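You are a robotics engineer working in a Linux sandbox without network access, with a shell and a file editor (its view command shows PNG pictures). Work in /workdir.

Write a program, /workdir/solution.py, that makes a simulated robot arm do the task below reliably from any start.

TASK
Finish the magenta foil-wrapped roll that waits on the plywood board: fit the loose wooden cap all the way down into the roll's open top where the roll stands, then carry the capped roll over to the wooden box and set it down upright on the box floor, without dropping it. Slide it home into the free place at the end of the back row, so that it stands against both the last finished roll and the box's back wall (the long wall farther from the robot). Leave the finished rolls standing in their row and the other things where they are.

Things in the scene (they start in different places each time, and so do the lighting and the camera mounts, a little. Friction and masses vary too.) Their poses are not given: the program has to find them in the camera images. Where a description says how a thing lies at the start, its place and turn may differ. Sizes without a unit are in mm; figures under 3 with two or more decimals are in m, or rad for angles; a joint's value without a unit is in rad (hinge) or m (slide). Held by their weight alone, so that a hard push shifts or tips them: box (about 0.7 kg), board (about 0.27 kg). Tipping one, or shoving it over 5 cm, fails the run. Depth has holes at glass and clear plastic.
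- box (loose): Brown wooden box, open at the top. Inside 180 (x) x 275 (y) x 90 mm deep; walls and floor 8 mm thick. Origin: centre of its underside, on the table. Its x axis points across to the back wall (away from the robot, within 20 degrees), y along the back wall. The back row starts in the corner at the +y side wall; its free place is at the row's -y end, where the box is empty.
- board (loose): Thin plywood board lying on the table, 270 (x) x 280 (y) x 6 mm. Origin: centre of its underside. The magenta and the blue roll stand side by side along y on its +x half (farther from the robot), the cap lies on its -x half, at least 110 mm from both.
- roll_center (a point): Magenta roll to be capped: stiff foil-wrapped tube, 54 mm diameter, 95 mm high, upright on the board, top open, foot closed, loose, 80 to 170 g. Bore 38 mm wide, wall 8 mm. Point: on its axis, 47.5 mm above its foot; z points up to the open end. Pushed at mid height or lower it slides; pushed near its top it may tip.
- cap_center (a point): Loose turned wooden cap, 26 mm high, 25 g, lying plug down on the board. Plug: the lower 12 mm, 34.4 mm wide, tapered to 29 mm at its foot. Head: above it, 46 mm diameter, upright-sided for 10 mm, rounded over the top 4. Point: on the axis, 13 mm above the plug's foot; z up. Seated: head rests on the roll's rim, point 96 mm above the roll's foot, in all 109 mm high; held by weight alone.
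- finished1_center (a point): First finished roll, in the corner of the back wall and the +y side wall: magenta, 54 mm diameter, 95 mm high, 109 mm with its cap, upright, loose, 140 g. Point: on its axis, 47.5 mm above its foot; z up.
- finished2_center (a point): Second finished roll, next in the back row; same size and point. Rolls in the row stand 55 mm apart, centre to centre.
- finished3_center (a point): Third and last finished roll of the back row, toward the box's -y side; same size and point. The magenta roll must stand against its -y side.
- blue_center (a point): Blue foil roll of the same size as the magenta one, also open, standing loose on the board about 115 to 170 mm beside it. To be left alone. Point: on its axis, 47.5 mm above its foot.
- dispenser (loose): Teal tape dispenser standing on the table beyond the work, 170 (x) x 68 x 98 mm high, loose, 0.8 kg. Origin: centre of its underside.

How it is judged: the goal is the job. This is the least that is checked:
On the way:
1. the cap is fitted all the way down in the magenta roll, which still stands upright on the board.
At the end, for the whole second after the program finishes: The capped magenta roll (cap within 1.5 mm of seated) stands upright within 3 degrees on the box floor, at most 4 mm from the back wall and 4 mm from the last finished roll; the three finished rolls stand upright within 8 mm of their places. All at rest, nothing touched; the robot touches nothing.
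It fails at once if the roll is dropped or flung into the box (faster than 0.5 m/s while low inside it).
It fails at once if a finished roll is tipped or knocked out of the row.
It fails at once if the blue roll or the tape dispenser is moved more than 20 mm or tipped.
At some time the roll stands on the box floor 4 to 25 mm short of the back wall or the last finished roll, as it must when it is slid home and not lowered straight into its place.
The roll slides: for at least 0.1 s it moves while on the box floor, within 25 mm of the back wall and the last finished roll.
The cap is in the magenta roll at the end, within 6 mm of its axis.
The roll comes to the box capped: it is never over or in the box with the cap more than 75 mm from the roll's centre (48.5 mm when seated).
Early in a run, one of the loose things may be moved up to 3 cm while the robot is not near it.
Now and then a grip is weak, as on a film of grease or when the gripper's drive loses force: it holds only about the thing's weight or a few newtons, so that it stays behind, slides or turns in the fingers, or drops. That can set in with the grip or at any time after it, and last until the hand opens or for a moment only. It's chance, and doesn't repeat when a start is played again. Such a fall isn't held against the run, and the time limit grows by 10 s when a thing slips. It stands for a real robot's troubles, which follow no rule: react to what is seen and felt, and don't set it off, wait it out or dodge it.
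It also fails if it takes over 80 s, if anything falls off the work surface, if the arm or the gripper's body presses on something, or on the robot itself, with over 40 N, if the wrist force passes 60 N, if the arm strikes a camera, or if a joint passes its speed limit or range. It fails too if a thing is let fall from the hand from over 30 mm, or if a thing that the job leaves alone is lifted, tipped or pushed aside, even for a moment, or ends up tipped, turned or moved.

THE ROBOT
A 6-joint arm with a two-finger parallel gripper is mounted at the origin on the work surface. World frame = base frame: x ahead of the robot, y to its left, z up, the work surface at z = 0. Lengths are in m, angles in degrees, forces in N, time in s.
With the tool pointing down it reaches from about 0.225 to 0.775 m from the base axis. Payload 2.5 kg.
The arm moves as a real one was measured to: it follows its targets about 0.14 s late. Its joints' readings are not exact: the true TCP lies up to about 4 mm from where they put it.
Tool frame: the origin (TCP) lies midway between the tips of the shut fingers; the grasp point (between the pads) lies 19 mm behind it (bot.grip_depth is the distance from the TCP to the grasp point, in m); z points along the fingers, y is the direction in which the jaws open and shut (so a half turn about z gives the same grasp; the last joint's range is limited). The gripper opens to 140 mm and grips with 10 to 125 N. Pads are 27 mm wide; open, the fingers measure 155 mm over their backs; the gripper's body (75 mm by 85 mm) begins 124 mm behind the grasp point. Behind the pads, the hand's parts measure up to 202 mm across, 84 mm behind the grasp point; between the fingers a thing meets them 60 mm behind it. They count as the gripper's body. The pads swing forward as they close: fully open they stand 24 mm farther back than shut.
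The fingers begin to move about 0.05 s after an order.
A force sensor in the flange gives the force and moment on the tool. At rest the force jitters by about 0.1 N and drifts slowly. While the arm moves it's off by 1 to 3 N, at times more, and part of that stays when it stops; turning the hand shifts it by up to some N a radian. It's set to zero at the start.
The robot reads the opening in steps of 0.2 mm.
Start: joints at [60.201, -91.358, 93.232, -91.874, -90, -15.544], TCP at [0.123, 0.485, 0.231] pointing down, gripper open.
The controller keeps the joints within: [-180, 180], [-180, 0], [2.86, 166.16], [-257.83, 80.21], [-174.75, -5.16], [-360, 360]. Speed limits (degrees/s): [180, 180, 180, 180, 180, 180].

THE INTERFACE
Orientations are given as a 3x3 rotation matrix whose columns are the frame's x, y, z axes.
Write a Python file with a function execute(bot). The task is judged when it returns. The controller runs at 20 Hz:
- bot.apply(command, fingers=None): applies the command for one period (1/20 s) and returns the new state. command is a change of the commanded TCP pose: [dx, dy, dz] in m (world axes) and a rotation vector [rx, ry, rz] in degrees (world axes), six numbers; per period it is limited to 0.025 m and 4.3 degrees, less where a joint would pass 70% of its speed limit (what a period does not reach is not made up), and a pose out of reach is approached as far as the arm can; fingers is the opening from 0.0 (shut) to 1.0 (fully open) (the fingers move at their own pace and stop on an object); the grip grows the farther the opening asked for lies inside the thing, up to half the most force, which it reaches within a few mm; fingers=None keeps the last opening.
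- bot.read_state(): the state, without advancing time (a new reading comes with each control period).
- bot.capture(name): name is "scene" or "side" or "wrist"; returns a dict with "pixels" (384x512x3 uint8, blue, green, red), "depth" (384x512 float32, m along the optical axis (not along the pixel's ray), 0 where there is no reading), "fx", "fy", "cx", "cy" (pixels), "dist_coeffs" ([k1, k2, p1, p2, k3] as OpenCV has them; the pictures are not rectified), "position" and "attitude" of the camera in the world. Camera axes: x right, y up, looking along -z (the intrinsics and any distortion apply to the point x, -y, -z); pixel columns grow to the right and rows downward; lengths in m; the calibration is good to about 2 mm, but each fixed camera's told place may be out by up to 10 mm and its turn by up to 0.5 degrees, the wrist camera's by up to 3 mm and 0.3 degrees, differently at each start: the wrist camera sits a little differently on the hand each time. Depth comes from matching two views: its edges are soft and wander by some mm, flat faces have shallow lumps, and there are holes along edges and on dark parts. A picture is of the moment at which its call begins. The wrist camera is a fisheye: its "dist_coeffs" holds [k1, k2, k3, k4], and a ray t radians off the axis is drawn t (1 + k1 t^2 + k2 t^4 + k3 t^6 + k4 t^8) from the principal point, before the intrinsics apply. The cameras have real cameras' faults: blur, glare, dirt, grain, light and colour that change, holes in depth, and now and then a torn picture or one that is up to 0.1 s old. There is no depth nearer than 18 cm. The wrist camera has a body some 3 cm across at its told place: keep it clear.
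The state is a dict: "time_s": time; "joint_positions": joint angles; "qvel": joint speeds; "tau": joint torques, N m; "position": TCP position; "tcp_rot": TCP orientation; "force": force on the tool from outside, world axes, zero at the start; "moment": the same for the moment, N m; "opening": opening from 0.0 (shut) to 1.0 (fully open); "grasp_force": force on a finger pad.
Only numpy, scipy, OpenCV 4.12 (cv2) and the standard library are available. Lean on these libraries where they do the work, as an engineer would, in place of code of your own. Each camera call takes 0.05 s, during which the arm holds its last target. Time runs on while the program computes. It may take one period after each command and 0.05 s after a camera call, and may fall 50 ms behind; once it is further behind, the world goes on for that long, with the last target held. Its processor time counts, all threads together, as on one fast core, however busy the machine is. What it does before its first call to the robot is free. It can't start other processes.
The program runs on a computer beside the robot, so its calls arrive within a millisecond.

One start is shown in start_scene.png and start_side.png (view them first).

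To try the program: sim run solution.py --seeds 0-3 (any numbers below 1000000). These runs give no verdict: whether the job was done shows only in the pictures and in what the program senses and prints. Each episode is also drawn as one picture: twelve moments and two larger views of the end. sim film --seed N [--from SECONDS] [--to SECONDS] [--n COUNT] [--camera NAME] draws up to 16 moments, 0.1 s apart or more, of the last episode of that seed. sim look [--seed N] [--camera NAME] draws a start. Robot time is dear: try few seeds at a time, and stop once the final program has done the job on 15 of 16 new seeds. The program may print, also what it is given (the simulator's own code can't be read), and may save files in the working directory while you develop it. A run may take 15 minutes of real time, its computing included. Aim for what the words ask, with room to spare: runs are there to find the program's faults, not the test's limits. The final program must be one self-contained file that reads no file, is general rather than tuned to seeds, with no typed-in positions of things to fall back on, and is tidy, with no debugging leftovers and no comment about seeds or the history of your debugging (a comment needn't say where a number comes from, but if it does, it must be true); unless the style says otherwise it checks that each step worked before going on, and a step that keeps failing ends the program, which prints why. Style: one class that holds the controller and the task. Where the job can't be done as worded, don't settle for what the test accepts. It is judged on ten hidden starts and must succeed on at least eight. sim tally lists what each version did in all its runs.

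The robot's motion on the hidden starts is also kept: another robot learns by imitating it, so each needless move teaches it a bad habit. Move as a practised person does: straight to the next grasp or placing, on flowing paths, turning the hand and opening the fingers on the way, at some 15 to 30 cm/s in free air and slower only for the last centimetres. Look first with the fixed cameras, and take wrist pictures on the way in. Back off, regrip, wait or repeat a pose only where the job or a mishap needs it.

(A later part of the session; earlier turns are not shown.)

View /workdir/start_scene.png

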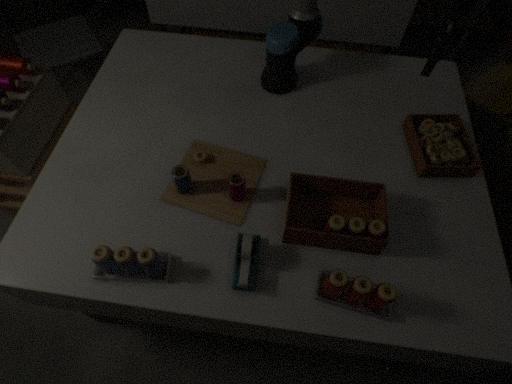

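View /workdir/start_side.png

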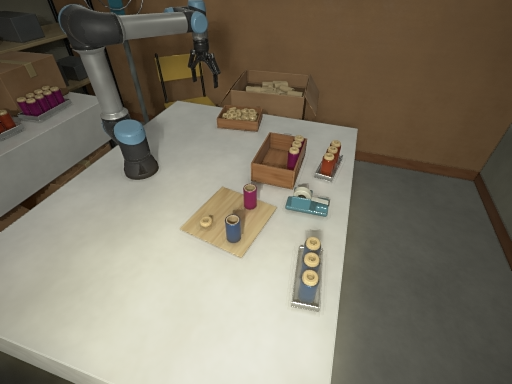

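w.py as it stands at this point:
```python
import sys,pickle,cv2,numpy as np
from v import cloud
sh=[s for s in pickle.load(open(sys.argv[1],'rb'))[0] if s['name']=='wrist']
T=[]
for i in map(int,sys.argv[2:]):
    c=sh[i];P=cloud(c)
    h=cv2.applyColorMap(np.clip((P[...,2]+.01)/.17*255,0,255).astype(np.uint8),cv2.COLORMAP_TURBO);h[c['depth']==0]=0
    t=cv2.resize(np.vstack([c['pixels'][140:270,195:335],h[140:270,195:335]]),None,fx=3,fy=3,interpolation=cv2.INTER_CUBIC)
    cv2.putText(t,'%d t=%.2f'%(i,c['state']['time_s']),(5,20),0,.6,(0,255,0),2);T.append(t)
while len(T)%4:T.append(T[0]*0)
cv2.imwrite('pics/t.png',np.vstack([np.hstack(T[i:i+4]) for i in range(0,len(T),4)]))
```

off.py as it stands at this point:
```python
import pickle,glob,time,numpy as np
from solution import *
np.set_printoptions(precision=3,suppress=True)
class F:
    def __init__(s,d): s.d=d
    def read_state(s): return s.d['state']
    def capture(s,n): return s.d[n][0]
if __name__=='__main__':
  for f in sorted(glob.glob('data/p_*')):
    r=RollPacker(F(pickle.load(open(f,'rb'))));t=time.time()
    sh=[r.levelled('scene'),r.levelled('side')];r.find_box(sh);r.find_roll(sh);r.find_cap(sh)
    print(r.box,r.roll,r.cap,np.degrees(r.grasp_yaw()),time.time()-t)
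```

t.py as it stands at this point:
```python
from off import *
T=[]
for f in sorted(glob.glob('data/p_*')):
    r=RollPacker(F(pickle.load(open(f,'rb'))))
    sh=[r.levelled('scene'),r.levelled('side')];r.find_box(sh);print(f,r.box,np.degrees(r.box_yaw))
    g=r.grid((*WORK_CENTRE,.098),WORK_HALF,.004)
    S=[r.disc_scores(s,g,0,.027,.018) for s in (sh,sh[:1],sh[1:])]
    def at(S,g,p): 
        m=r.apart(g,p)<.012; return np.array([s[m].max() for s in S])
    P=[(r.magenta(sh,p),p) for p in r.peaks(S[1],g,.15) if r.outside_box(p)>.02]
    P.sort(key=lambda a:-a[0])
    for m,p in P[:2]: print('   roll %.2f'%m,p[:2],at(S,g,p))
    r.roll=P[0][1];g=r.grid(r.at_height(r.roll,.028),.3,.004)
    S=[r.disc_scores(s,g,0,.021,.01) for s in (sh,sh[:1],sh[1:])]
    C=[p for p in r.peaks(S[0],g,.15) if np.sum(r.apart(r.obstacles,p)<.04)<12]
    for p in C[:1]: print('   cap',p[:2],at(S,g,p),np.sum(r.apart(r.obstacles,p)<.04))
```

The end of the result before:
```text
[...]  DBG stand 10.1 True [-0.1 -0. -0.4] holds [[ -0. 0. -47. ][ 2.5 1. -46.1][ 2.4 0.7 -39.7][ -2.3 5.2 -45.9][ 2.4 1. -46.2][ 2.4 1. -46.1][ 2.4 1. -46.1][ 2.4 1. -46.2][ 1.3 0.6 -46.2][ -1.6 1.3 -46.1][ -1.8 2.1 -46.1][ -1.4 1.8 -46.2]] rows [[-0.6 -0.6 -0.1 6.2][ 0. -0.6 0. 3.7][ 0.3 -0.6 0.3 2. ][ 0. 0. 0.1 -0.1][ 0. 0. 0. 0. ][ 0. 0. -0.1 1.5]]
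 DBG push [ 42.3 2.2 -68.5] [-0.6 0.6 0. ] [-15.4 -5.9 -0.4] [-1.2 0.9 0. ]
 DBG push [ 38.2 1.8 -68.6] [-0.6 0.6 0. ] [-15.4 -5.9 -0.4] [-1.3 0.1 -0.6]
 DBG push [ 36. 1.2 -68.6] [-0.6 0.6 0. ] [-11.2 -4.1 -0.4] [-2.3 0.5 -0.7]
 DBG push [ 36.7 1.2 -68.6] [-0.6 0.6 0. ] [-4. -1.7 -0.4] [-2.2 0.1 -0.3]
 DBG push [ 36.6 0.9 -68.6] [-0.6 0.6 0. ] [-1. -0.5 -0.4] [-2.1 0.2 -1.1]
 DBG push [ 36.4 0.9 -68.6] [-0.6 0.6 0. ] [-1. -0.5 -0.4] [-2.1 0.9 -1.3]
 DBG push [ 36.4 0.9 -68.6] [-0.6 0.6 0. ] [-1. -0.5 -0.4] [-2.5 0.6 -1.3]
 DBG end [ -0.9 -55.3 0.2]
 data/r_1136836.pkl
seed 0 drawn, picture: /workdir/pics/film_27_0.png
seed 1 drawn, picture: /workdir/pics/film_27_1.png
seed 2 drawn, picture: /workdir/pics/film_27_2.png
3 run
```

```bash
cd /workdir; cat > f.py <<'E'
import sys,pickle,numpy as np
np.set_printoptions(precision=1,suppress=True,linewidth=200)
sh,st=pickle.load(open(sys.argv[1],'rb'))
for a,b in zip(sys.argv[2::2],sys.argv[3::2]):
  for s in st:
    if float(a)<=s['time_s']<=float(b): print('%.2f'%s['time_s'],s['position']*1e3,s['cmd'][:3]*1e3,s['force'],'%.1f %.0f %.0f'%(s['opening']*140,s['fingers']*140,s['grasp_force']))
  print()
E
python3 f.py data/r_1118809.pkl 4.1 4.7 5.9 7.7 10.1 10.9; python3 - <<'E'
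import pickle,numpy as np
np.set_printoptions(precision=1,suppress=True,linewidth=200)
sh,st=pickle.load(open('data/r_1118809.pkl','rb'))
for i,c in enumerate(sh[2:]): print(i,c['state']['time_s'],(c['position']-c['state']['position'])@c['state']['tcp_rot']*1e3,end='; ')
E
```

```text
4.10 [ 483.8 -291.3   56.7] [-0.1 -0.  -4.7] [ 4.  -3.6  0.2] 66.0 66 0
4.20 [ 483.3 -291.1   46. ] [-0.1  0.1 -7. ] [ 3.9 -3.   0.3] 66.0 66 0
4.25 [ 483.4 -291.2   42. ] [-0.   0.  -4.6] [ 4.4 -3.5  1.1] 66.0 66 0
4.30 [ 483.4 -291.2   37.4] [-0.   0.  -3.5] [ 4.2 -3.1 -0. ] 66.0 66 0
4.35 [ 483.3 -291.1   32.9] [-0.   0.  -3.5] [ 3.6 -3.7 -0.8] 66.0 66 0
4.40 [ 483.2 -291.1   28.9] [-0.   0.  -1.9] [ 3.2 -2.8 -0.1] 66.0 66 0
4.45 [ 483.2 -291.    25.6] [-0.   0.  -0.3] [ 4.2 -2.8 -0.8] 66.0 66 0
4.50 [ 483.1 -291.    23.2] [0. 0. 0.] [ 4.2 -3.2 -0.1] 66.0 66 0
4.55 [ 483.1 -290.9   21.9] [0. 0. 0.] [ 4.1 -2.7  0.1] 66.0 66 0
4.60 [ 483.1 -290.9   21.2] [0. 0. 0.] [ 4.  -2.8  0.1] 66.0 38 0
4.65 [ 483.2 -291.    20.9] [0. 0. 0.] [ 3.8 -2.9  0. ] 56.1 38 0
4.70 [ 483.2 -291.    20.8] [0. 0. 0.] [ 0.5  2.3 18.2] 43.9 38 20

5.90 [ 541.  -224.6  137.3] [ 2.   2.1 -5.4] [ 4.2 -3.2  0.6] 41.1 38 62
5.95 [ 544.4 -220.9  135.1] [ 0.1  0.  -6.8] [ 5.1 -2.5  0.9] 41.1 38 62
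6.05 [ 547.3 -217.2  127.5] [ 0.1 -0.2 -7.4] [ 3.7 -2.7 -0.1] 41.1 38 62
6.10 [ 548.  -216.7  123.7] [ 0.1 -0.1 -3.3] [ 4.1 -2.1  0.6] 41.1 38 62
6.15 [ 548.3 -216.5  119.3] [ 0.  -0.1 -1.8] [ 4.1 -2.8 -0.1] 41.1 38 62
6.20 [ 548.4 -216.4  115.6] [ 0.  -0.  -1.7] [ 4.1 -3.1 -0.3] 41.1 38 62
6.25 [ 548.5 -216.4  112.8] [ 0.  -0.  -1.7] [ 3.4 -3.  -0.3] 41.1 38 62
6.30 [ 548.6 -216.4  110.5] [ 0.  -0.  -1.7] [ 3.4 -3.1 -0.1] 41.1 38 62
6.35 [ 548.6 -216.4  108.6] [ 0.  -0.  -1.2] [ 3.9 -2.8  0.4] 41.1 38 62
6.40 [ 548.6 -216.5  106.9] [ 0.  -0.  -0.1] [ 3.8 -3.2 -0.4] 41.1 38 62
6.45 [ 548.6 -216.4  105.6] [0. 0. 0.] [ 3.7 -2.8 -0.3] 41.1 38 62
6.50 [ 548.6 -216.4  104.9] [0. 0. 0.] [ 3.7 -2.8 -0. ] 41.1 38 62
6.55 [ 548.6 -216.5  104.6] [0. 0. 0.] [ 3.4 -3.2  2.5] 41.1 68 62
6.60 [ 548.7 -216.5  104.5] [0. 0. 0.] [ 3.7 -3.1  0.5] 51.1 68 0
6.80 [ 548.7 -216.5  104.3] [ 0.1 -0.3 -3.2] [ 3.6 -2.7  1. ] 68.1 68 0
6.85 [ 548.8 -216.7  103.5] [ 0.3 -0.6 -6.8] [ 4.2 -2.8  1.6] 68.1 68 0
6.90 [ 549.1 -217.   100.9] [ 0.3 -0.6 -7.3] [ 3.3 -3.2  3. ] 68.1 68 0
6.95 [ 549.3 -217.4   96.3] [ 0.3 -0.6 -7.2] [ 3.3 -3.   1.6] 68.1 68 0
7.00 [ 549.5 -217.9   90.2] [ 0.2 -0.5 -5.3] [ 3.7 -2.6  0.4] 68.1 68 0
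7.05 [ 549.6 -218.4   84. ] [ 0.1 -0.3 -3. ] [ 3.8 -3.6  0.4] 68.1 68 0
7.10 [ 549.6 -218.7   78.7] [ 0.  -0.1 -1. ] [ 3.8 -2.4 -0.1] 68.1 68 0
7.15 [ 549.7 -219.    74.8] [0. 0. 0.] [ 3.8 -3.  -0.2] 68.1 68 0
7.20 [ 549.8 -219.2   72.6] [0. 0. 0.] [ 4.  -2.5 -0.6] 68.1 68 0
7.25 [ 549.8 -219.3   71.4] [0. 0. 0.] [ 3.9 -2.9 -0.9] 68.1 46 0
7.30 [ 549.9 -219.3   70.8] [0. 0. 0.] [ 2.8 -0.6  0.5] 58.2 46 1
7.35 [ 550.3 -219.7   71.2] [0. 0. 0.] [ 6.2 -2.1  4.6] 51.2 46 63
7.40 [ 550.4 -219.6   71.2] [0.  0.  1.8] [ 3.7 -2.2  7.3] 51.2 46 63
7.50 [ 549.9 -219.4   71.5] [0.  0.  6.4] [ 4.2 -3.2 -2.6] 51.2 46 62
7.55 [ 549.7 -219.3   73.2] [-0.   0.   9.8] [ 4.1 -2.6 -3.8] 51.2 46 62
7.60 [ 549.5 -219.2   77.6] [ 0.  -0.  10.1] [ 4.  -2.8 -4.4] 51.2 46 62
7.65 [ 549.6 -219.3   84.8] [-0.   0.  12.4] [ 3.5 -3.5 -3.6] 51.2 46 62
7.70 [ 549.8 -219.3   94. ] [ 0.  -0.  13.9] [ 3.7 -2.6 -4.2] 51.2 46 62

10.10 [592.2 178.3 108.4] [ 0.   0.  -4.7] [ 4.5 -3.1 -1. ] 51.2 46 62
10.20 [591.9 178.4  97.2] [ 0.9  0.7 -9.1] [ 3.  -3.2 -2.5] 51.2 46 62
10.25 [592.4 178.6  92.9] [ 0.5  0.4 -5.5] [ 3.  -3.  -0.3] 51.2 46 62
10.30 [592.9 178.9  87.4] [ 0.3  0.2 -3.2] [ 4.2 -3.4 -1.2] 51.2 46 62
10.35 [593.1 179.2  82.2] [ 0.2  0.1 -2.2] [ 3.7 -3.8 -2.6] 51.2 46 62
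10.40 [593.4 179.4  78. ] [ 0.1  0.1 -2. ] [ 3.7 -2.5 -2.2] 51.2 46 62
10.45 [593.6 179.6  74.9] [ 0.   0.  -1.9] [ 3.8 -2.4 -2.4] 51.2 46 62
10.50 [594.  179.7  72.9] [ 0.   0.  -0.7] [-3.4 -4.7 25.8] 51.2 46 64
10.55 [594.9 179.9  72.9] [-0.2 -0.2  4.6] [-3.3 -5.2 31.4] 51.2 46 65
10.60 [595.  179.9  73.1] [0. 0. 0.] [-2.5 -4.6 22.3] 51.2 59 64
10.65 [594.4 179.8  72.6] [0. 0. 0.] [ 3.9 -3.4  0. ] 58.3 59 0
10.70 [594.1 179.7  72.5] [-1.1 -0.4 -0.6] [ 4.5 -3.1  0.3] 58.9 59 0
10.75 [593.8 179.6  72.6] [-2.7 -0.9 -1.5] [ 4.  -3.   0.6] 58.9 59 0
10.80 [592.8 179.2  72.1] [-4.7 -1.6 -2.6] [ 4.5 -3.1  0.5] 58.9 59 0
10.85 [590.6 178.4  70.9] [-6.2 -2.1 -3.4] [ 4.7 -2.8  0.3] 58.9 59 0
10.90 [586.8 177.1  68.9] [-6.3 -2.2 -3.4] [ 5.5 -2.9  0.2] 58.9 59 0

0 2.9 [  79.1  -17.5 -223.3]; 1 3.1 [  79.1  -17.5 -223.3]; 2 3.3 [  79.1  -17.5 -223.3]; 3 3.5 [  79.1  -17.5 -223.3]; 4 3.7 [  79.1  -17.5 -223.3]; 5 3.9 [  79.1  -17.5 -223.3]; 6 4.1 [  79.1  -17.5 -223.3]; 7 5.2 [  79.1  -17.5 -223.3]; 8 5.35 [  79.1  -17.5 -223.3]; 9 5.5 [  79.1  -17.5 -223.3]; 10 5.65 [  79.1  -17.5 -223.3]; 11 5.8 [  79.1  -17.5 -223.3]; 12 5.95 [  79.1  -17.5 -223.3]; 13 6.6 [  79.1  -17.5 -223.3]; 14 6.65 [  79.1  -17.5 -223.3]; 15 6.7 [  79.1  -17.5 -223.3]; 16 7.4 [  79.1  -17.5 -223.3]; 17 7.7 [  79.1  -17.5 -223.3]; 18 8.0 [  79.1  -17.5 -223.3]; 19 8.3 [  79.1  -17.5 -223.3]; 20 8.6 [  79.1  -17.5 -223.3]; 21 8.9 [  79.1  -17.5 -223.3]; 22 9.1 [  79.1  -17.5 -223.3]; 23 9.3 [  79.1  -17.5 -223.3]; 24 9.5 [  79.1  -17.5 -223.3]; 25 9.7 [  79.1  -17.5 -223.3]; 26 9.9 [  78.8  -17.5 -228.7]; 27 10.1 [  78.9  -17.5 -231.7]; 28 11.25 [  79.1  -17.5 -223.3]; 29 11.3 [  79.1  -17.5 -223.3]; 30 11.35 [  79.1  -17.5 -223.3]; 31 11.45 [  79.1  -17.5 -223.3]; 32 11.65 [  79.1  -17.5 -223.3]; 33 11.85 [  79.1  -17.5 -223.3]; 34 12.05 [  79.1  -17.5 -223.3]; 35 12.25 [  79.1  -17.5 -223.3]; 36 12.45 [  79.1  -17.5 -223.3]; 37 12.65 [  79.1  -17.5 -223.3]; 38 13.75 [  79.1  -17.5 -223.3];
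```

```bash
cd /workdir; cat > f.py <<'E'
import sys,pickle,numpy as np
np.set_printoptions(precision=1,suppress=True,linewidth=200)
sh,st=pickle.load(open(sys.argv[1],'rb'))
T=sh[0]['state']['position']+np.cumsum([s['cmd'][:3] for s in st],0)
for a,b in zip(sys.argv[2::2],sys.argv[3::2]):
  for s,t in zip(st,T):
    if float(a)<=s['time_s']<=float(b): print('%.2f'%s['time_s'],s['position']*1e3,(t-s['position'])*1e3,s['force'],'%.1f %.0f %.0f'%(s['opening']*140,s['fingers']*140,s['grasp_force']))
  print()
E
python3 f.py data/r_1118809.pkl 4.55 4.9 6.5 6.7 7.25 7.4 10.4 10.7 12.6 12.7; python3 f.py data/r_1123333.pkl 10.1 10.8;  python3 w.py data/r_1118809.pkl 12 15 16 20 25 27 37 38; cp pics/t.png pics/t2.png; python3 w.py data/r_1123333.pkl 18 19 21 23 25 29 -2 -1
```

View /workdir/pics/t2.png

View /workdir/pics/t.png

```text
4.55 [ 483.1 -290.9   21.9] [ 0.1 -0.1 -1.2] [ 4.1 -2.7  0.1] 66.0 66 0
4.60 [ 483.1 -290.9   21.2] [ 0.1 -0.1 -0.5] [ 4.  -2.8  0.1] 66.0 38 0
4.65 [ 483.2 -291.    20.9] [ 0.  -0.  -0.2] [ 3.8 -2.9  0. ] 56.1 38 0
4.70 [ 483.2 -291.    20.8] [ 0.  -0.  -0.1] [ 0.5  2.3 18.2] 43.9 38 20
4.75 [ 483.5 -291.2   21.3] [-0.2  0.2 -0.6] [ 2.  -1.6  8. ] 41.3 38 61
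4.80 [ 483.4 -291.2   21.3] [-0.2  0.2  1.1] [ 2.5 -1.5  7.1] 41.3 38 61
4.85 [ 483.3 -291.1   21.5] [-0.1  0.1  3.8] [ 3.7 -3.5 -1. ] 41.1 38 62
4.90 [ 483.1 -290.9   22.5] [ 0.1 -0.1  8.4] [ 3.9 -2.9 -1.4] 41.1 38 62

6.50 [ 548.6 -216.4  104.9] [ 0.1 -0.1 -0.6] [ 3.7 -2.8 -0. ] 41.1 38 62
6.55 [ 548.6 -216.5  104.6] [ 0.1 -0.  -0.3] [ 3.4 -3.2  2.5] 41.1 68 62
6.60 [ 548.7 -216.5  104.5] [ 0.  -0.  -0.1] [ 3.7 -3.1  0.5] 51.1 68 0

7.25 [ 549.8 -219.3   71.4] [ 0.2 -0.2 -1. ] [ 3.9 -2.9 -0.9] 68.1 46 0
7.30 [ 549.9 -219.3   70.8] [ 0.1 -0.2 -0.4] [ 2.8 -0.6  0.5] 58.2 46 1
7.35 [ 550.3 -219.7   71.2] [-0.3  0.2 -0.8] [ 6.2 -2.1  4.6] 51.2 46 63
7.40 [ 550.4 -219.6   71.2] [-0.4  0.1  1. ] [ 3.7 -2.2  7.3] 51.2 46 63

10.40 [593.4 179.4  78. ] [ 0.8  0.4 -7.1] [ 3.7 -2.5 -2.2] 51.2 46 62
10.45 [593.6 179.6  74.9] [ 0.6  0.3 -5.8] [ 3.8 -2.4 -2.4] 51.2 46 62
10.50 [594.  179.7  72.9] [ 0.2  0.2 -4.6] [-3.4 -4.7 25.8] 51.2 46 64
10.55 [594.9 179.9  72.9] [-0.8 -0.2  0. ] [-3.3 -5.2 31.4] 51.2 46 65
10.60 [595.  179.9  73.1] [-0.9 -0.2 -0.2] [-2.5 -4.6 22.3] 51.2 59 64
10.65 [594.4 179.8  72.6] [-0.3 -0.1  0.4] [ 3.9 -3.4  0. ] 58.3 59 0
10.70 [594.1 179.7  72.5] [-1.2 -0.4 -0.2] [ 4.5 -3.1  0.3] 58.9 59 0

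12.60 [574.2 173.1  50.9] [ 0.  0. -0.] [ 3.  -3.4  0.7] 22.1 22 0
12.65 [574.2 173.1  50.9] [ 0.  0. -0.] [ 2.7 -3.2  0.8] 22.1 22 0

10.15 [ 632.2 -201.1   97.6] [  0.3   0.3 -11.8] [-1.1 -0.4 -1.1] 51.6 46 62
10.20 [ 632.4 -201.1   93.5] [  0.2   0.5 -12.1] [-0.7 -0.5 -0.2] 51.6 46 62
10.25 [ 632.4 -200.9   88.8] [  0.2   0.4 -10.2] [-1.2 -0.5 -1.1] 51.6 46 62
10.30 [ 632.4 -200.7   84.5] [ 0.2  0.3 -7.9] [-0.5 -0.7 -1.9] 51.6 46 62
10.35 [ 632.4 -200.5   81. ] [ 0.3  0.1 -6.1] [-1.3 -0.9 -1.2] 51.6 46 62
10.40 [ 632.4 -200.4   78.3] [ 0.2  0.  -5.2] [-1.  -0.3 -1.5] 51.6 46 62
10.45 [ 632.5 -200.4   76.1] [ 0.2  0.  -4.3] [-1.   0.1 -0.5] 51.6 46 62
10.50 [ 632.5 -200.4   74.3] [ 0.1 -0.  -2.6] [-0.8 -0.1 -1.3] 51.6 46 62
10.55 [ 632.5 -200.3   73. ] [ 0.2 -0.1 -1.4] [-1.1 -0.3 -1.8] 51.6 46 62
10.60 [ 632.6 -200.3   72.3] [ 0.1 -0.1 -1.2] [-2.   1.   5.1] 51.6 46 63
10.65 [ 632.8 -200.4   72.3] [-0.2  0.1  0.1] [-3.   1.4  8.4] 51.6 46 63
10.70 [ 632.8 -200.4   72.3] [-0.2  0.1 -0. ] [-2.1  0.4  4.6] 51.6 59 63
10.75 [ 632.6 -200.3   72.2] [-0.1  0.   0.1] [-0.9 -0.3  0.2] 58.3 59 0
10.80 [ 632.6 -200.3   72.2] [-0.7 -0.9 -0.5] [-1.1 -0.5  0.3] 58.9 59 0
```

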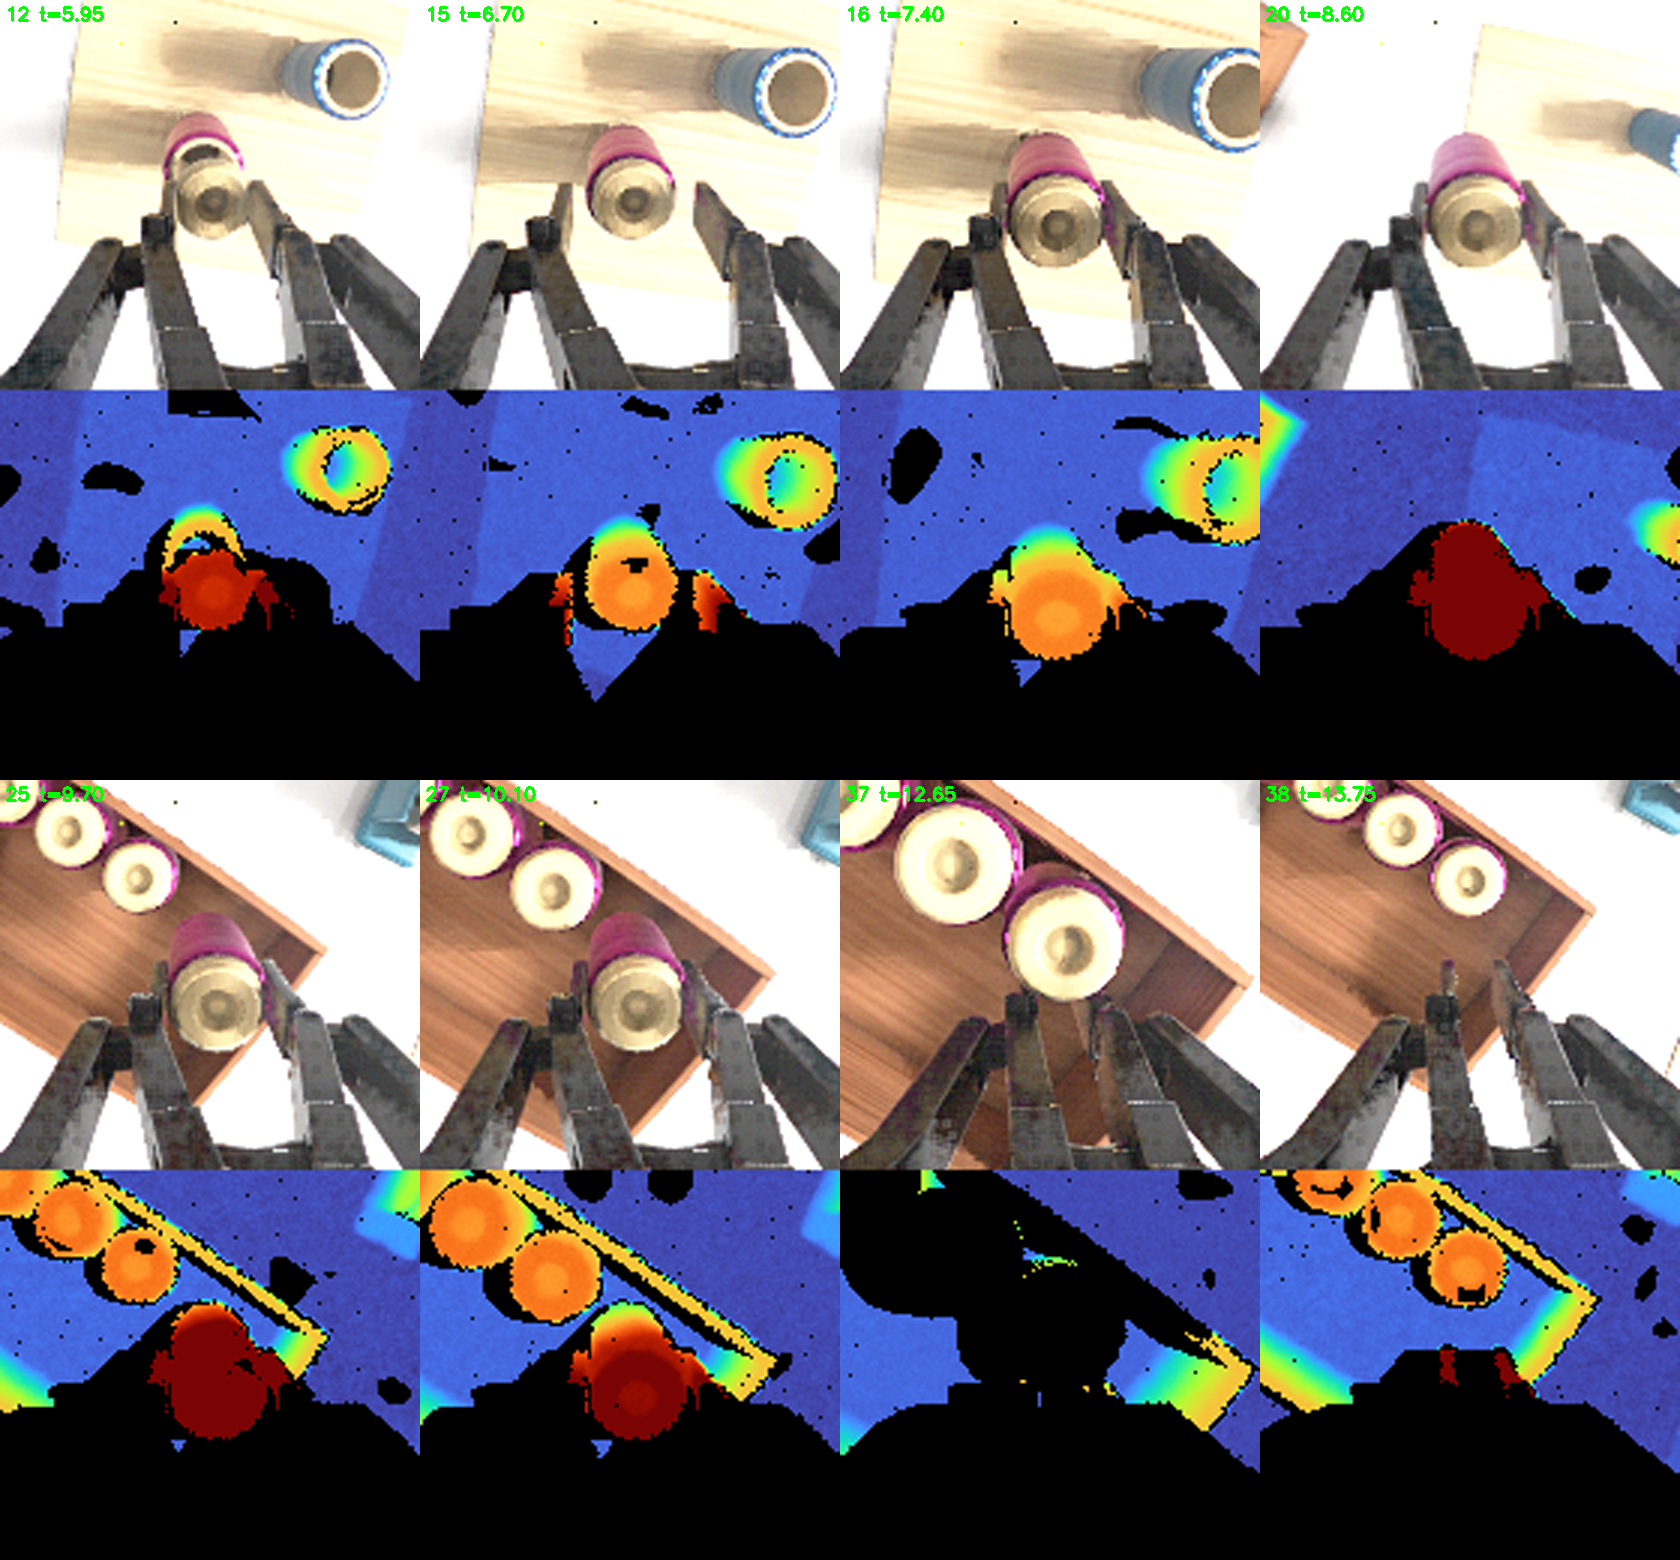

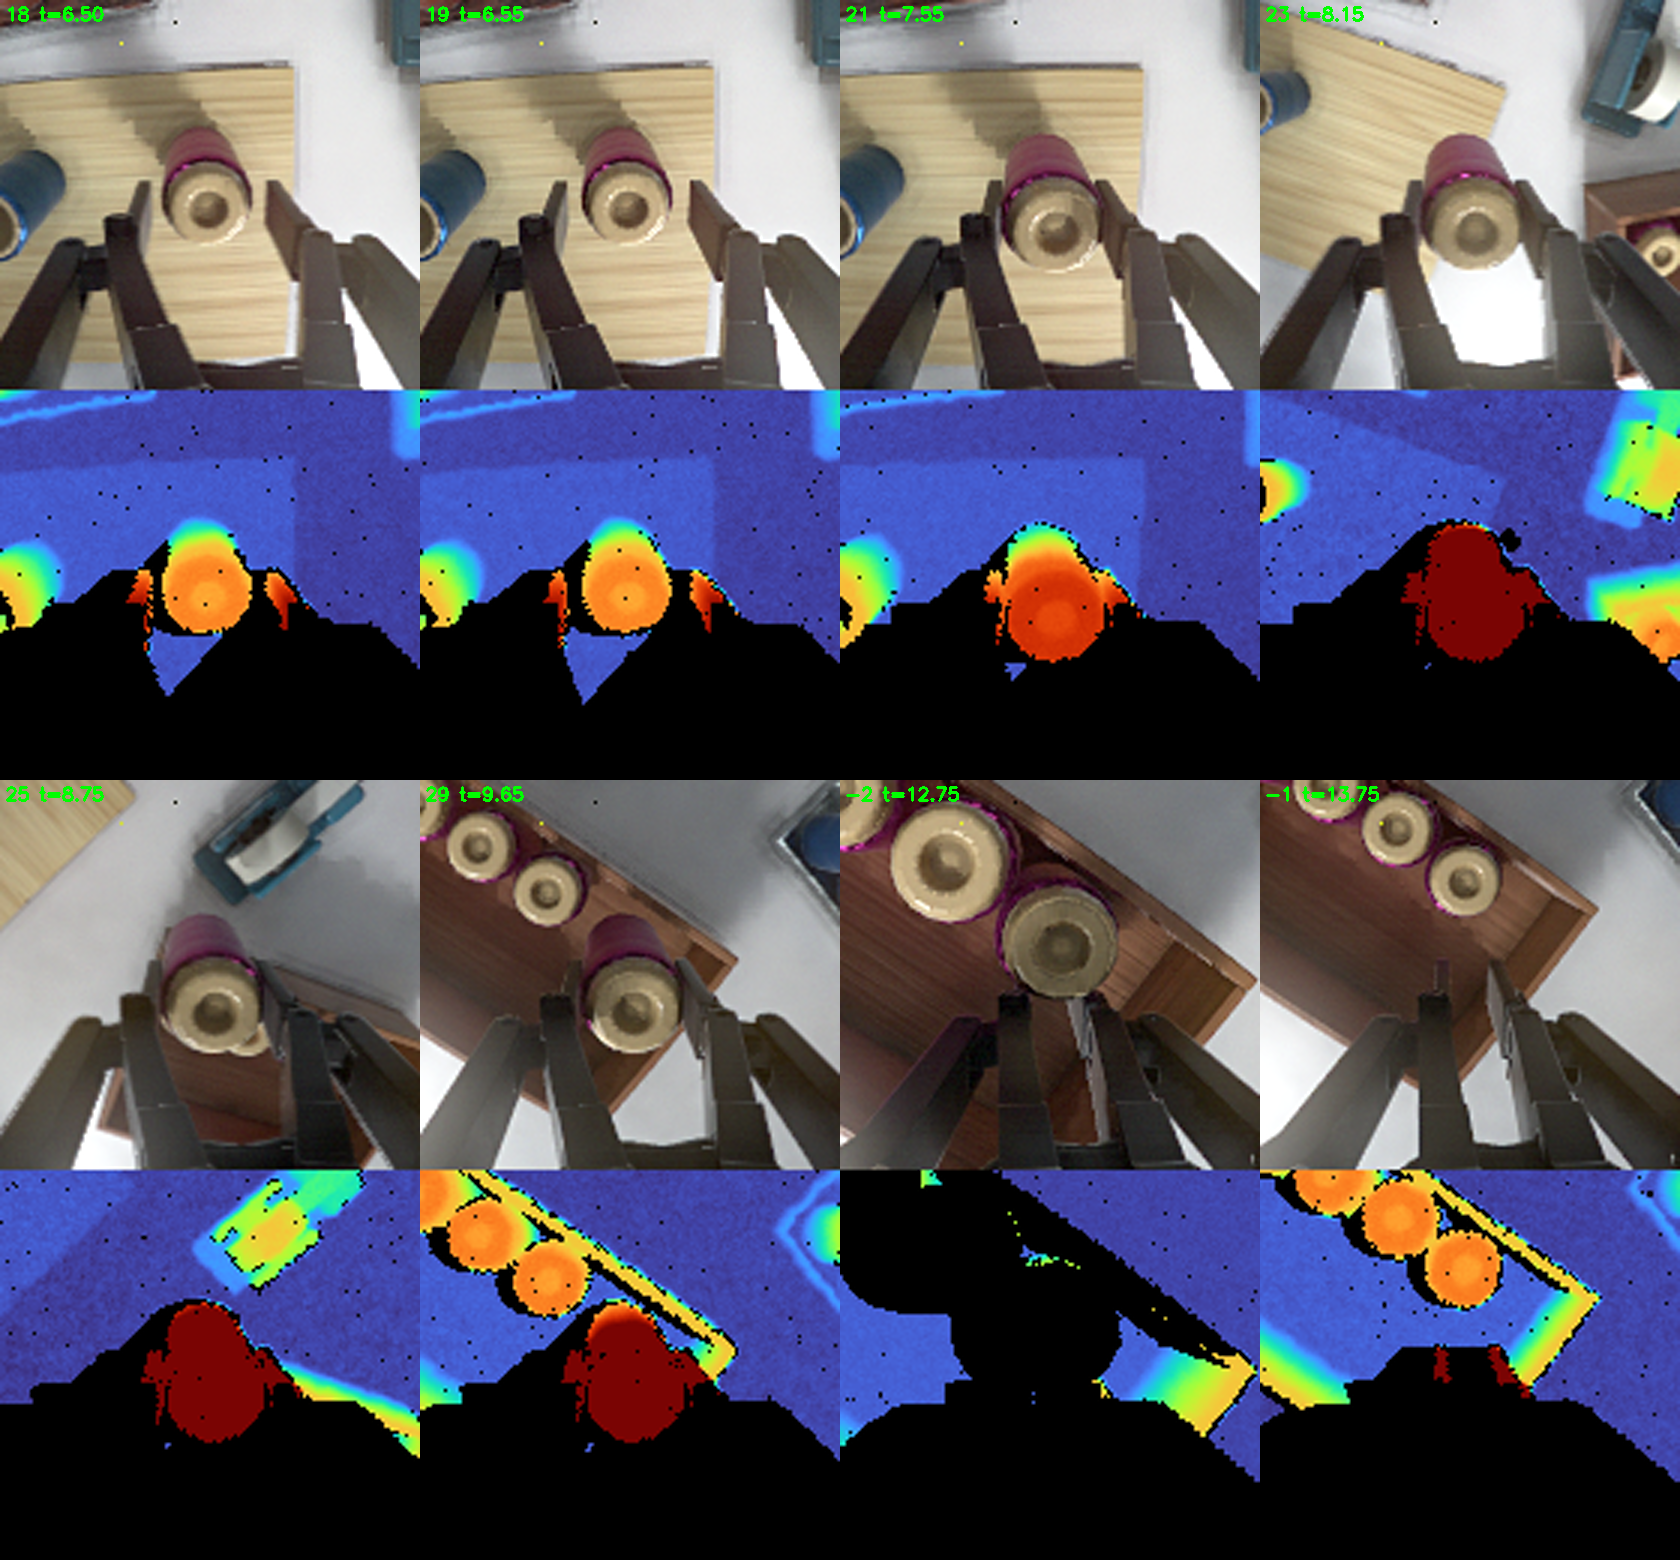

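```bash
cd /workdir; cat > t.py <<'E'
from off import *
np.set_printoptions(precision=1,suppress=True,linewidth=200)
def est(r,shot,place,kind):
    step=.0006;out=[]
    g=r.grid(place-(0 if kind=='roll' else .007)*UP,.036,step);c,h=r.sample(shot,g);far=r.apart(g,place)>.009
    def pk(e): e[far]=-9e9; return g.reshape(-1,3)[e.argmax()]
    def ed(im,R=.023): return cv2.filter2D(im,-1,r.ring(R-.003,R,step))-cv2.filter2D(im,-1,r.ring(R+.0003,R+.0033,step))
    out.append(pk(ed(np.sqrt(c[...,1]))))
    out.append(pk(ed(np.where(np.isnan(h[...,2]),.4,h[...,2]>place[2]-(.005 if kind=='roll' else .008)),.027 if kind=='roll' else .023)))
    im=cv2.GaussianBlur(np.sqrt(c),(0,0),1);gx,gy=np.gradient(im,axis=(0,1))
    J=[(gx*gx-gy*gy).sum(2),2*(gx*gy).sum(2)];n=(gx*gx+gy*gy).sum(2);J=[j/(n+.02)**.75 for j in J]
    k=r.grid(0,.026,step);a=np.arctan2(k[...,1],k[...,0]);w=np.exp(-.5*((r.apart(k,0)-.023)/.0007)**2)
    out.append(pk(cv2.filter2D(J[0],-1,w*np.cos(2*a))+cv2.filter2D(J[1],-1,w*np.sin(2*a))))
    if kind!='roll':
        m=(r.apart(h,out[1])<.016);w=np.clip(place[2]-.0015-h[m][:,2],0,1);out.append(w@h[m]/w.sum())
    return np.array(out)
for f in sorted(glob.glob('data/r_*')):
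    sh,st=pickle.load(open(f,'rb'));r=RollPacker(F({'state':sh[0]['state'],'scene':sh[:1],'side':sh[1:2]}))
    s=[r.levelled('scene'),r.levelled('side')];r.find_box(s);r.find_roll(s);r.find_cap(s)
    D={}
    for c in sh[2:]:
        A=np.array(c['attitude']);s0=sh[-1]
        R=A@np.array(s0['attitude']).T@s0['state']['tcp_rot'];tcp=c['position']-R@[.0791,-.0175,-.2233];o=c['state']['opening']*140;gf=c['state']['grasp_force']
        def add(n,guess,reach,kind,tool=False):
            fx=r.measure(c,guess,reach,kind)
            if fx:
                e=est(r,c,fx[0],kind); D.setdefault(n,[]).append(((e-tcp)@R if tool else e)[:,:2]*1e3)
        if abs(o-66)<.3 and 'hcap' not in D: add('cap',r.cap,.04,'cap')
        if gf>30 and o<45:
            add('hcap',tcp+.0135*UP,.01,'cap',1)
            if r.apart(tcp,r.roll)>.03: add('roll',r.roll,.04,'roll')
        if gf>30 and o>45: add('hroll',tcp+.047*UP,.01,'cap',1)
        if gf<30 and 'hcap' in D and 'hroll' not in D: add('seated',tcp+.0135*UP,.01,'cap')
        if 'hroll' in D and r.apart(tcp,r.home())<.1 and (fx:=r.measure_row(c,.04)) is not None:
            r.last_finished=fx[:3];r.box_yaw=fx[3];add('fin',fx[:3],.01,'capped')
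            B=Rotation.from_euler('z',fx[3]).as_matrix()
            gl=r.grid((.031,-.03,-.019),(.016,.07),.0005);col,h=r.sample(c,gl@B.T+fx[:3])
            p=np.abs(np.gradient(np.median(col[...,1],axis=1)));l=(h-fx[:3])@B
            on=np.mean(l[...,2]>-.023,axis=1)>.4
            print('  wall outer colour %.1f depth'%(gl[p.argmax(),0,0]*1e3),gl[on,0,0][[0,-1]]*1e3,'cam',((c['position']-fx[:3])@B*1e3))
    add('end',r.home(),.01,'capped');print('end',(D['end'][0]-D['fin'][-1])@B[:2,:2])
    print(f)
    for k,v in D.items(): print(k,len(v),np.mean(v,0).ravel(),'sd',np.std(v,0).ravel())
E
python3 t.py
```

```text
  wall outer colour 27.5 depth [28. 35.] cam [ 60.8 -80.  306.4]
  wall outer colour 28.0 depth [28.  34.5] cam [ 44.3 -28.7 296.3]
  wall outer colour 36.0 depth [28.5 34.5] cam [ 39.4  -9.2 267.7]
  wall outer colour 28.0 depth [28. 34.] cam [ 38.7  -7.  243.6]
  wall outer colour 28.5 depth [28.5 34.5] cam [ 39.9  -5.7 220.2]
  wall outer colour 28.5 depth [15. 34.] cam [ 12.1 -24.8 262.6]
end [[ -1.7 -55.3]
 [ -1.7 -55.3]
 [ -1.  -55.7]
 [ -2.3 -54.1]]
data/r_1118809.pkl
cap 7 [ 483.3 -294.4  483.8 -290.7  483.8 -292.9  483.5 -291.3] sd [2.  1.  1.1 0.5 2.3 1.5 1.1 0.6]
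hcap 6 [-4.3 -0.7 -1.  -2.1  2.3 -1.2  4.6 -4.7] sd [0.2 0.2 0.4 0.6 2.8 1.8 3.5 2.9]
roll 5 [ 547.8 -214.7  548.6 -214.3  547.3 -214.1] sd [0.5 0.3 0.9 1.7 0.6 0.9]
seated 3 [ 550.2 -216.7  548.6 -216.5  549.6 -215.1  548.3 -216.8] sd [0.1 2.  0.2 0.  0.1 0.3 0.2 0.2]
hroll 12 [ 1.4 -0.6 -0.4 -0.5  1.  -1.7 -0.  -2.3] sd [1.5 0.4 0.2 0.2 0.3 0.2 1.4 2.2]
fin 6 [624.6 237.3 623.9 237.7 624.6 237.3 624.  238.1] sd [0.3 0.3 0.3 0.4 0.3 0.4 0.4 0.5]
end 1 [607.5 185.2 607.5 185.8 608.1 184.6 607.3 186.8] sd [0. 0. 0. 0. 0. 0. 0. 0.]
  wall outer colour 37.5 depth [15. 36.] cam [ 61.7   5.5 300.5]
  wall outer colour 36.0 depth [15. 36.] cam [ 52.  -10.4 272.2]
  wall outer colour 36.0 depth [15.  35.5] cam [ 46.   -7.7 242. ]
  wall outer colour 37.0 depth [29.5 36.5] cam [ 45.4  -6.5 214.4]
  wall outer colour 19.5 depth [15. 33.] cam [ 11.9 -26.9 264.6]
end [[ -3.9 -55.1]
 [ -3.3 -55.3]
 [ -3.7 -54.5]
 [ -2.8 -55.4]]
data/r_1123333.pkl
cap 8 [541.9 400.4 542.8 400.6 541.2 400.3 542.5 400.2] sd [1.2 0.7 0.4 0.8 1.3 0.7 1.1 1.3]
hcap 9 [-9.  -5.3 -0.4 -4.3  1.7 -3.8  2.6 -3. ] sd [0.3 0.3 0.4 0.6 2.4 0.7 3.4 2.7]
roll 7 [667.  209.3 666.9 211.8 669.5 206.5] sd [1.1 0.5 1.1 0.9 1.5 1.3]
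seated 3 [665.5 206.9 664.5 208.9 667.9 210.3 664.  208.3] sd [1.  1.7 0.1 0.5 0.2 0.3 0.4 0.5]
hroll 12 [-2.4 -2.7 -1.3 -1.9 -1.9 -3.7 -0.5 -0.6] sd [2.6 0.9 0.2 0.2 1.8 0.5 2.5 2.3]
fin 5 [ 624.1 -135.4  624.3 -135.5  623.7 -135.6  624.4 -135.7] sd [0.3 0.9 0.3 0.7 0.4 1.  0.3 0.9]
end 1 [ 636.5 -187.6  637.1 -188.2  636.5 -187.   637.9 -187.8] sd [0. 0. 0. 0. 0. 0. 0. 0.]
  wall outer colour 39.5 depth [28. 35.] cam [ 53.6 -58.5 306.7]
  wall outer colour 37.0 depth [28.5 34.5] cam [ 40.9 -18.7 293.2]
  wall outer colour 36.5 depth [28.5 35. ] cam [ 37.1  -6.  263.9]
  wall outer colour 36.5 depth [28.5 34. ] cam [ 37.1  -4.6 234.5]
  wall outer colour 37.0 depth [28.  34.5] cam [ 38.   -3.5 209.1]
  wall outer colour 35.5 depth [15.  33.5] cam [ 10.2 -23.1 262.4]
end [[ -1.  -55.1]
 [ -1.  -55.1]
 [ -0.8 -55.6]
 [  0.  -57.1]]
data/r_1136836.pkl
cap 7 [ 461.4 -132.7  463.3 -128.6  460.9 -130.1  462.9 -128. ] sd [1.7 2.2 1.  0.7 1.9 3.  1.  0.4]
hcap 7 [-3.7 -0.2 -0.4 -2.5  1.1 -1.1  3.5 -1. ] sd [1.3 1.8 0.2 0.4 0.2 0.3 3.4 3.5]
roll 5 [ 584.4 -202.6  583.5 -201.5  585.7 -201.2] sd [0.3 0.5 0.7 0.9 2.2 3.1]
seated 3 [ 586.2 -207.5  584.4 -204.3  587.4 -204.5  584.1 -204.1] sd [1.  3.1 0.  0.2 0.  0.2 0.3 0. ]
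hroll 11 [ 1.   1.3 -0.1  1.   0.3 -0.2  0.1 -0.5] sd [1.7 1.2 0.1 0.3 1.  1.4 1.9 2.3]
fin 6 [608.  175.4 607.5 175.7 608.1 175.4 607.4 176.3] sd [0.1 0.5 0.5 0.2 0.2 0.5 0.7 0.8]
end 1 [594.4 122.4 594.4 122.4 594.4 121.8 593.5 122.4] sd [0. 0. 0. 0. 0. 0. 0. 0.]
```

```bash
cd /workdir; python3 - <<'E'
s=open('t.py').read()
a=s.index("    im=cv2.Gauss");b=s.index("    return np.array(out)")
s=s[:a]+'''    z=h[...,2]-place[2];R=.027 if kind=='roll' else .023
    out.append(pk(ed((np.abs(z+.002)<.006)*1.,R)))
    if kind!='roll':
        im=np.clip(np.nan_to_num(z,nan=-.002),-.004,0); e=cv2.filter2D(im,-1,r.ring(.011,.016,step))-cv2.filter2D(im,-1,r.ring(0,.010,step));out.append(pk(e))
'''+s[b:]
open('t.py','w').write(s)
E
python3 t.py | grep -v -e wall -e '^ \['
```

```text
end [[ -1.7 -55.3]
data/r_1118809.pkl
cap 7 [ 483.3 -294.4  483.8 -290.7  483.9 -290.8  483.1 -291.7] sd [2.  1.  1.1 0.5 1.1 0.5 1.3 0.4]
hcap 6 [-4.3 -0.7 -1.  -2.1 -0.2 -0.6 -1.1  0.5] sd [0.2 0.2 0.4 0.6 0.3 0.6 0.3 0.4]
roll 5 [ 547.8 -214.7  548.6 -214.3  548.6 -214.6] sd [0.5 0.3 0.9 1.7 0.6 1.1]
seated 3 [ 550.2 -216.7  548.6 -216.5  548.6 -216.5  547.4 -217.3] sd [0.1 2.  0.2 0.  0.2 0.  0.2 0.3]
hroll 12 [ 1.4 -0.6 -0.4 -0.5 -0.5 -0.4 -2.  -0.4] sd [1.5 0.4 0.2 0.2 0.2 0.1 0.3 0.3]
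fin 6 [624.6 237.3 623.9 237.7 623.9 237.6 623.7 238.2] sd [0.3 0.3 0.3 0.4 0.3 0.3 0.5 0.3]
end 1 [607.5 185.2 607.5 185.8 607.5 185.8 607.5 186.4] sd [0. 0. 0. 0. 0. 0. 0. 0.]
end [[ -3.9 -55.1]
data/r_1123333.pkl
cap 8 [541.9 400.4 542.8 400.6 542.8 400.4 542.2 400.2] sd [1.2 0.7 0.4 0.8 0.4 0.8 1.2 1.1]
hcap 9 [-9.  -5.3 -0.4 -4.3 -0.1 -3.8 -1.2 -2.5] sd [0.3 0.3 0.4 0.6 0.2 0.4 0.3 0.2]
roll 7 [667.  209.3 666.9 211.8 667.  212.4] sd [1.1 0.5 1.1 0.9 0.8 1.5]
seated 3 [665.5 206.9 664.5 208.9 665.1 208.9 663.3 208.3] sd [1.  1.7 0.1 0.5 0.1 0.3 0.5 0.5]
hroll 12 [-2.4 -2.7 -1.3 -1.9 -1.5 -1.9 -2.8 -1.2] sd [2.6 0.9 0.2 0.2 0.2 0.2 0.2 0.2]
fin 5 [ 624.1 -135.4  624.3 -135.5  624.3 -135.5  624.  -135.6] sd [0.3 0.9 0.3 0.7 0.3 0.7 0.3 1. ]
end 1 [ 636.5 -187.6  637.1 -188.2  636.5 -187.6  637.7 -187.6] sd [0. 0. 0. 0. 0. 0. 0. 0.]
end [[ -1.  -55.1]
data/r_1136836.pkl
cap 7 [ 461.4 -132.7  463.3 -128.6  463.3 -128.7  462.7 -128.6] sd [1.7 2.2 1.  0.7 1.  0.6 1.4 0.4]
hcap 7 [-3.7 -0.2 -0.4 -2.5 -0.3 -0.9 -1.3 -0.3] sd [1.3 1.8 0.2 0.4 0.1 0.5 0.3 0.2]
roll 5 [ 584.4 -202.6  583.5 -201.5  583.6 -200.2] sd [0.3 0.5 0.7 0.9 0.9 0.8]
seated 3 [ 586.2 -207.5  584.4 -204.3  584.4 -204.1  583.2 -204.5] sd [1.  3.1 0.  0.2 0.  0.2 0.5 0.2]
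hroll 11 [ 1.   1.3 -0.1  1.  -0.2  1.1 -2.1  1.5] sd [1.7 1.2 0.1 0.3 0.1 0.2 0.4 0.2]
fin 6 [608.  175.4 607.5 175.7 607.5 175.7 607.3 176.3] sd [0.1 0.5 0.5 0.2 0.5 0.2 0.7 0.4]
end 1 [594.4 122.4 594.4 122.4 594.4 123.  593.2 121.8] sd [0. 0. 0. 0. 0. 0. 0. 0.]
```

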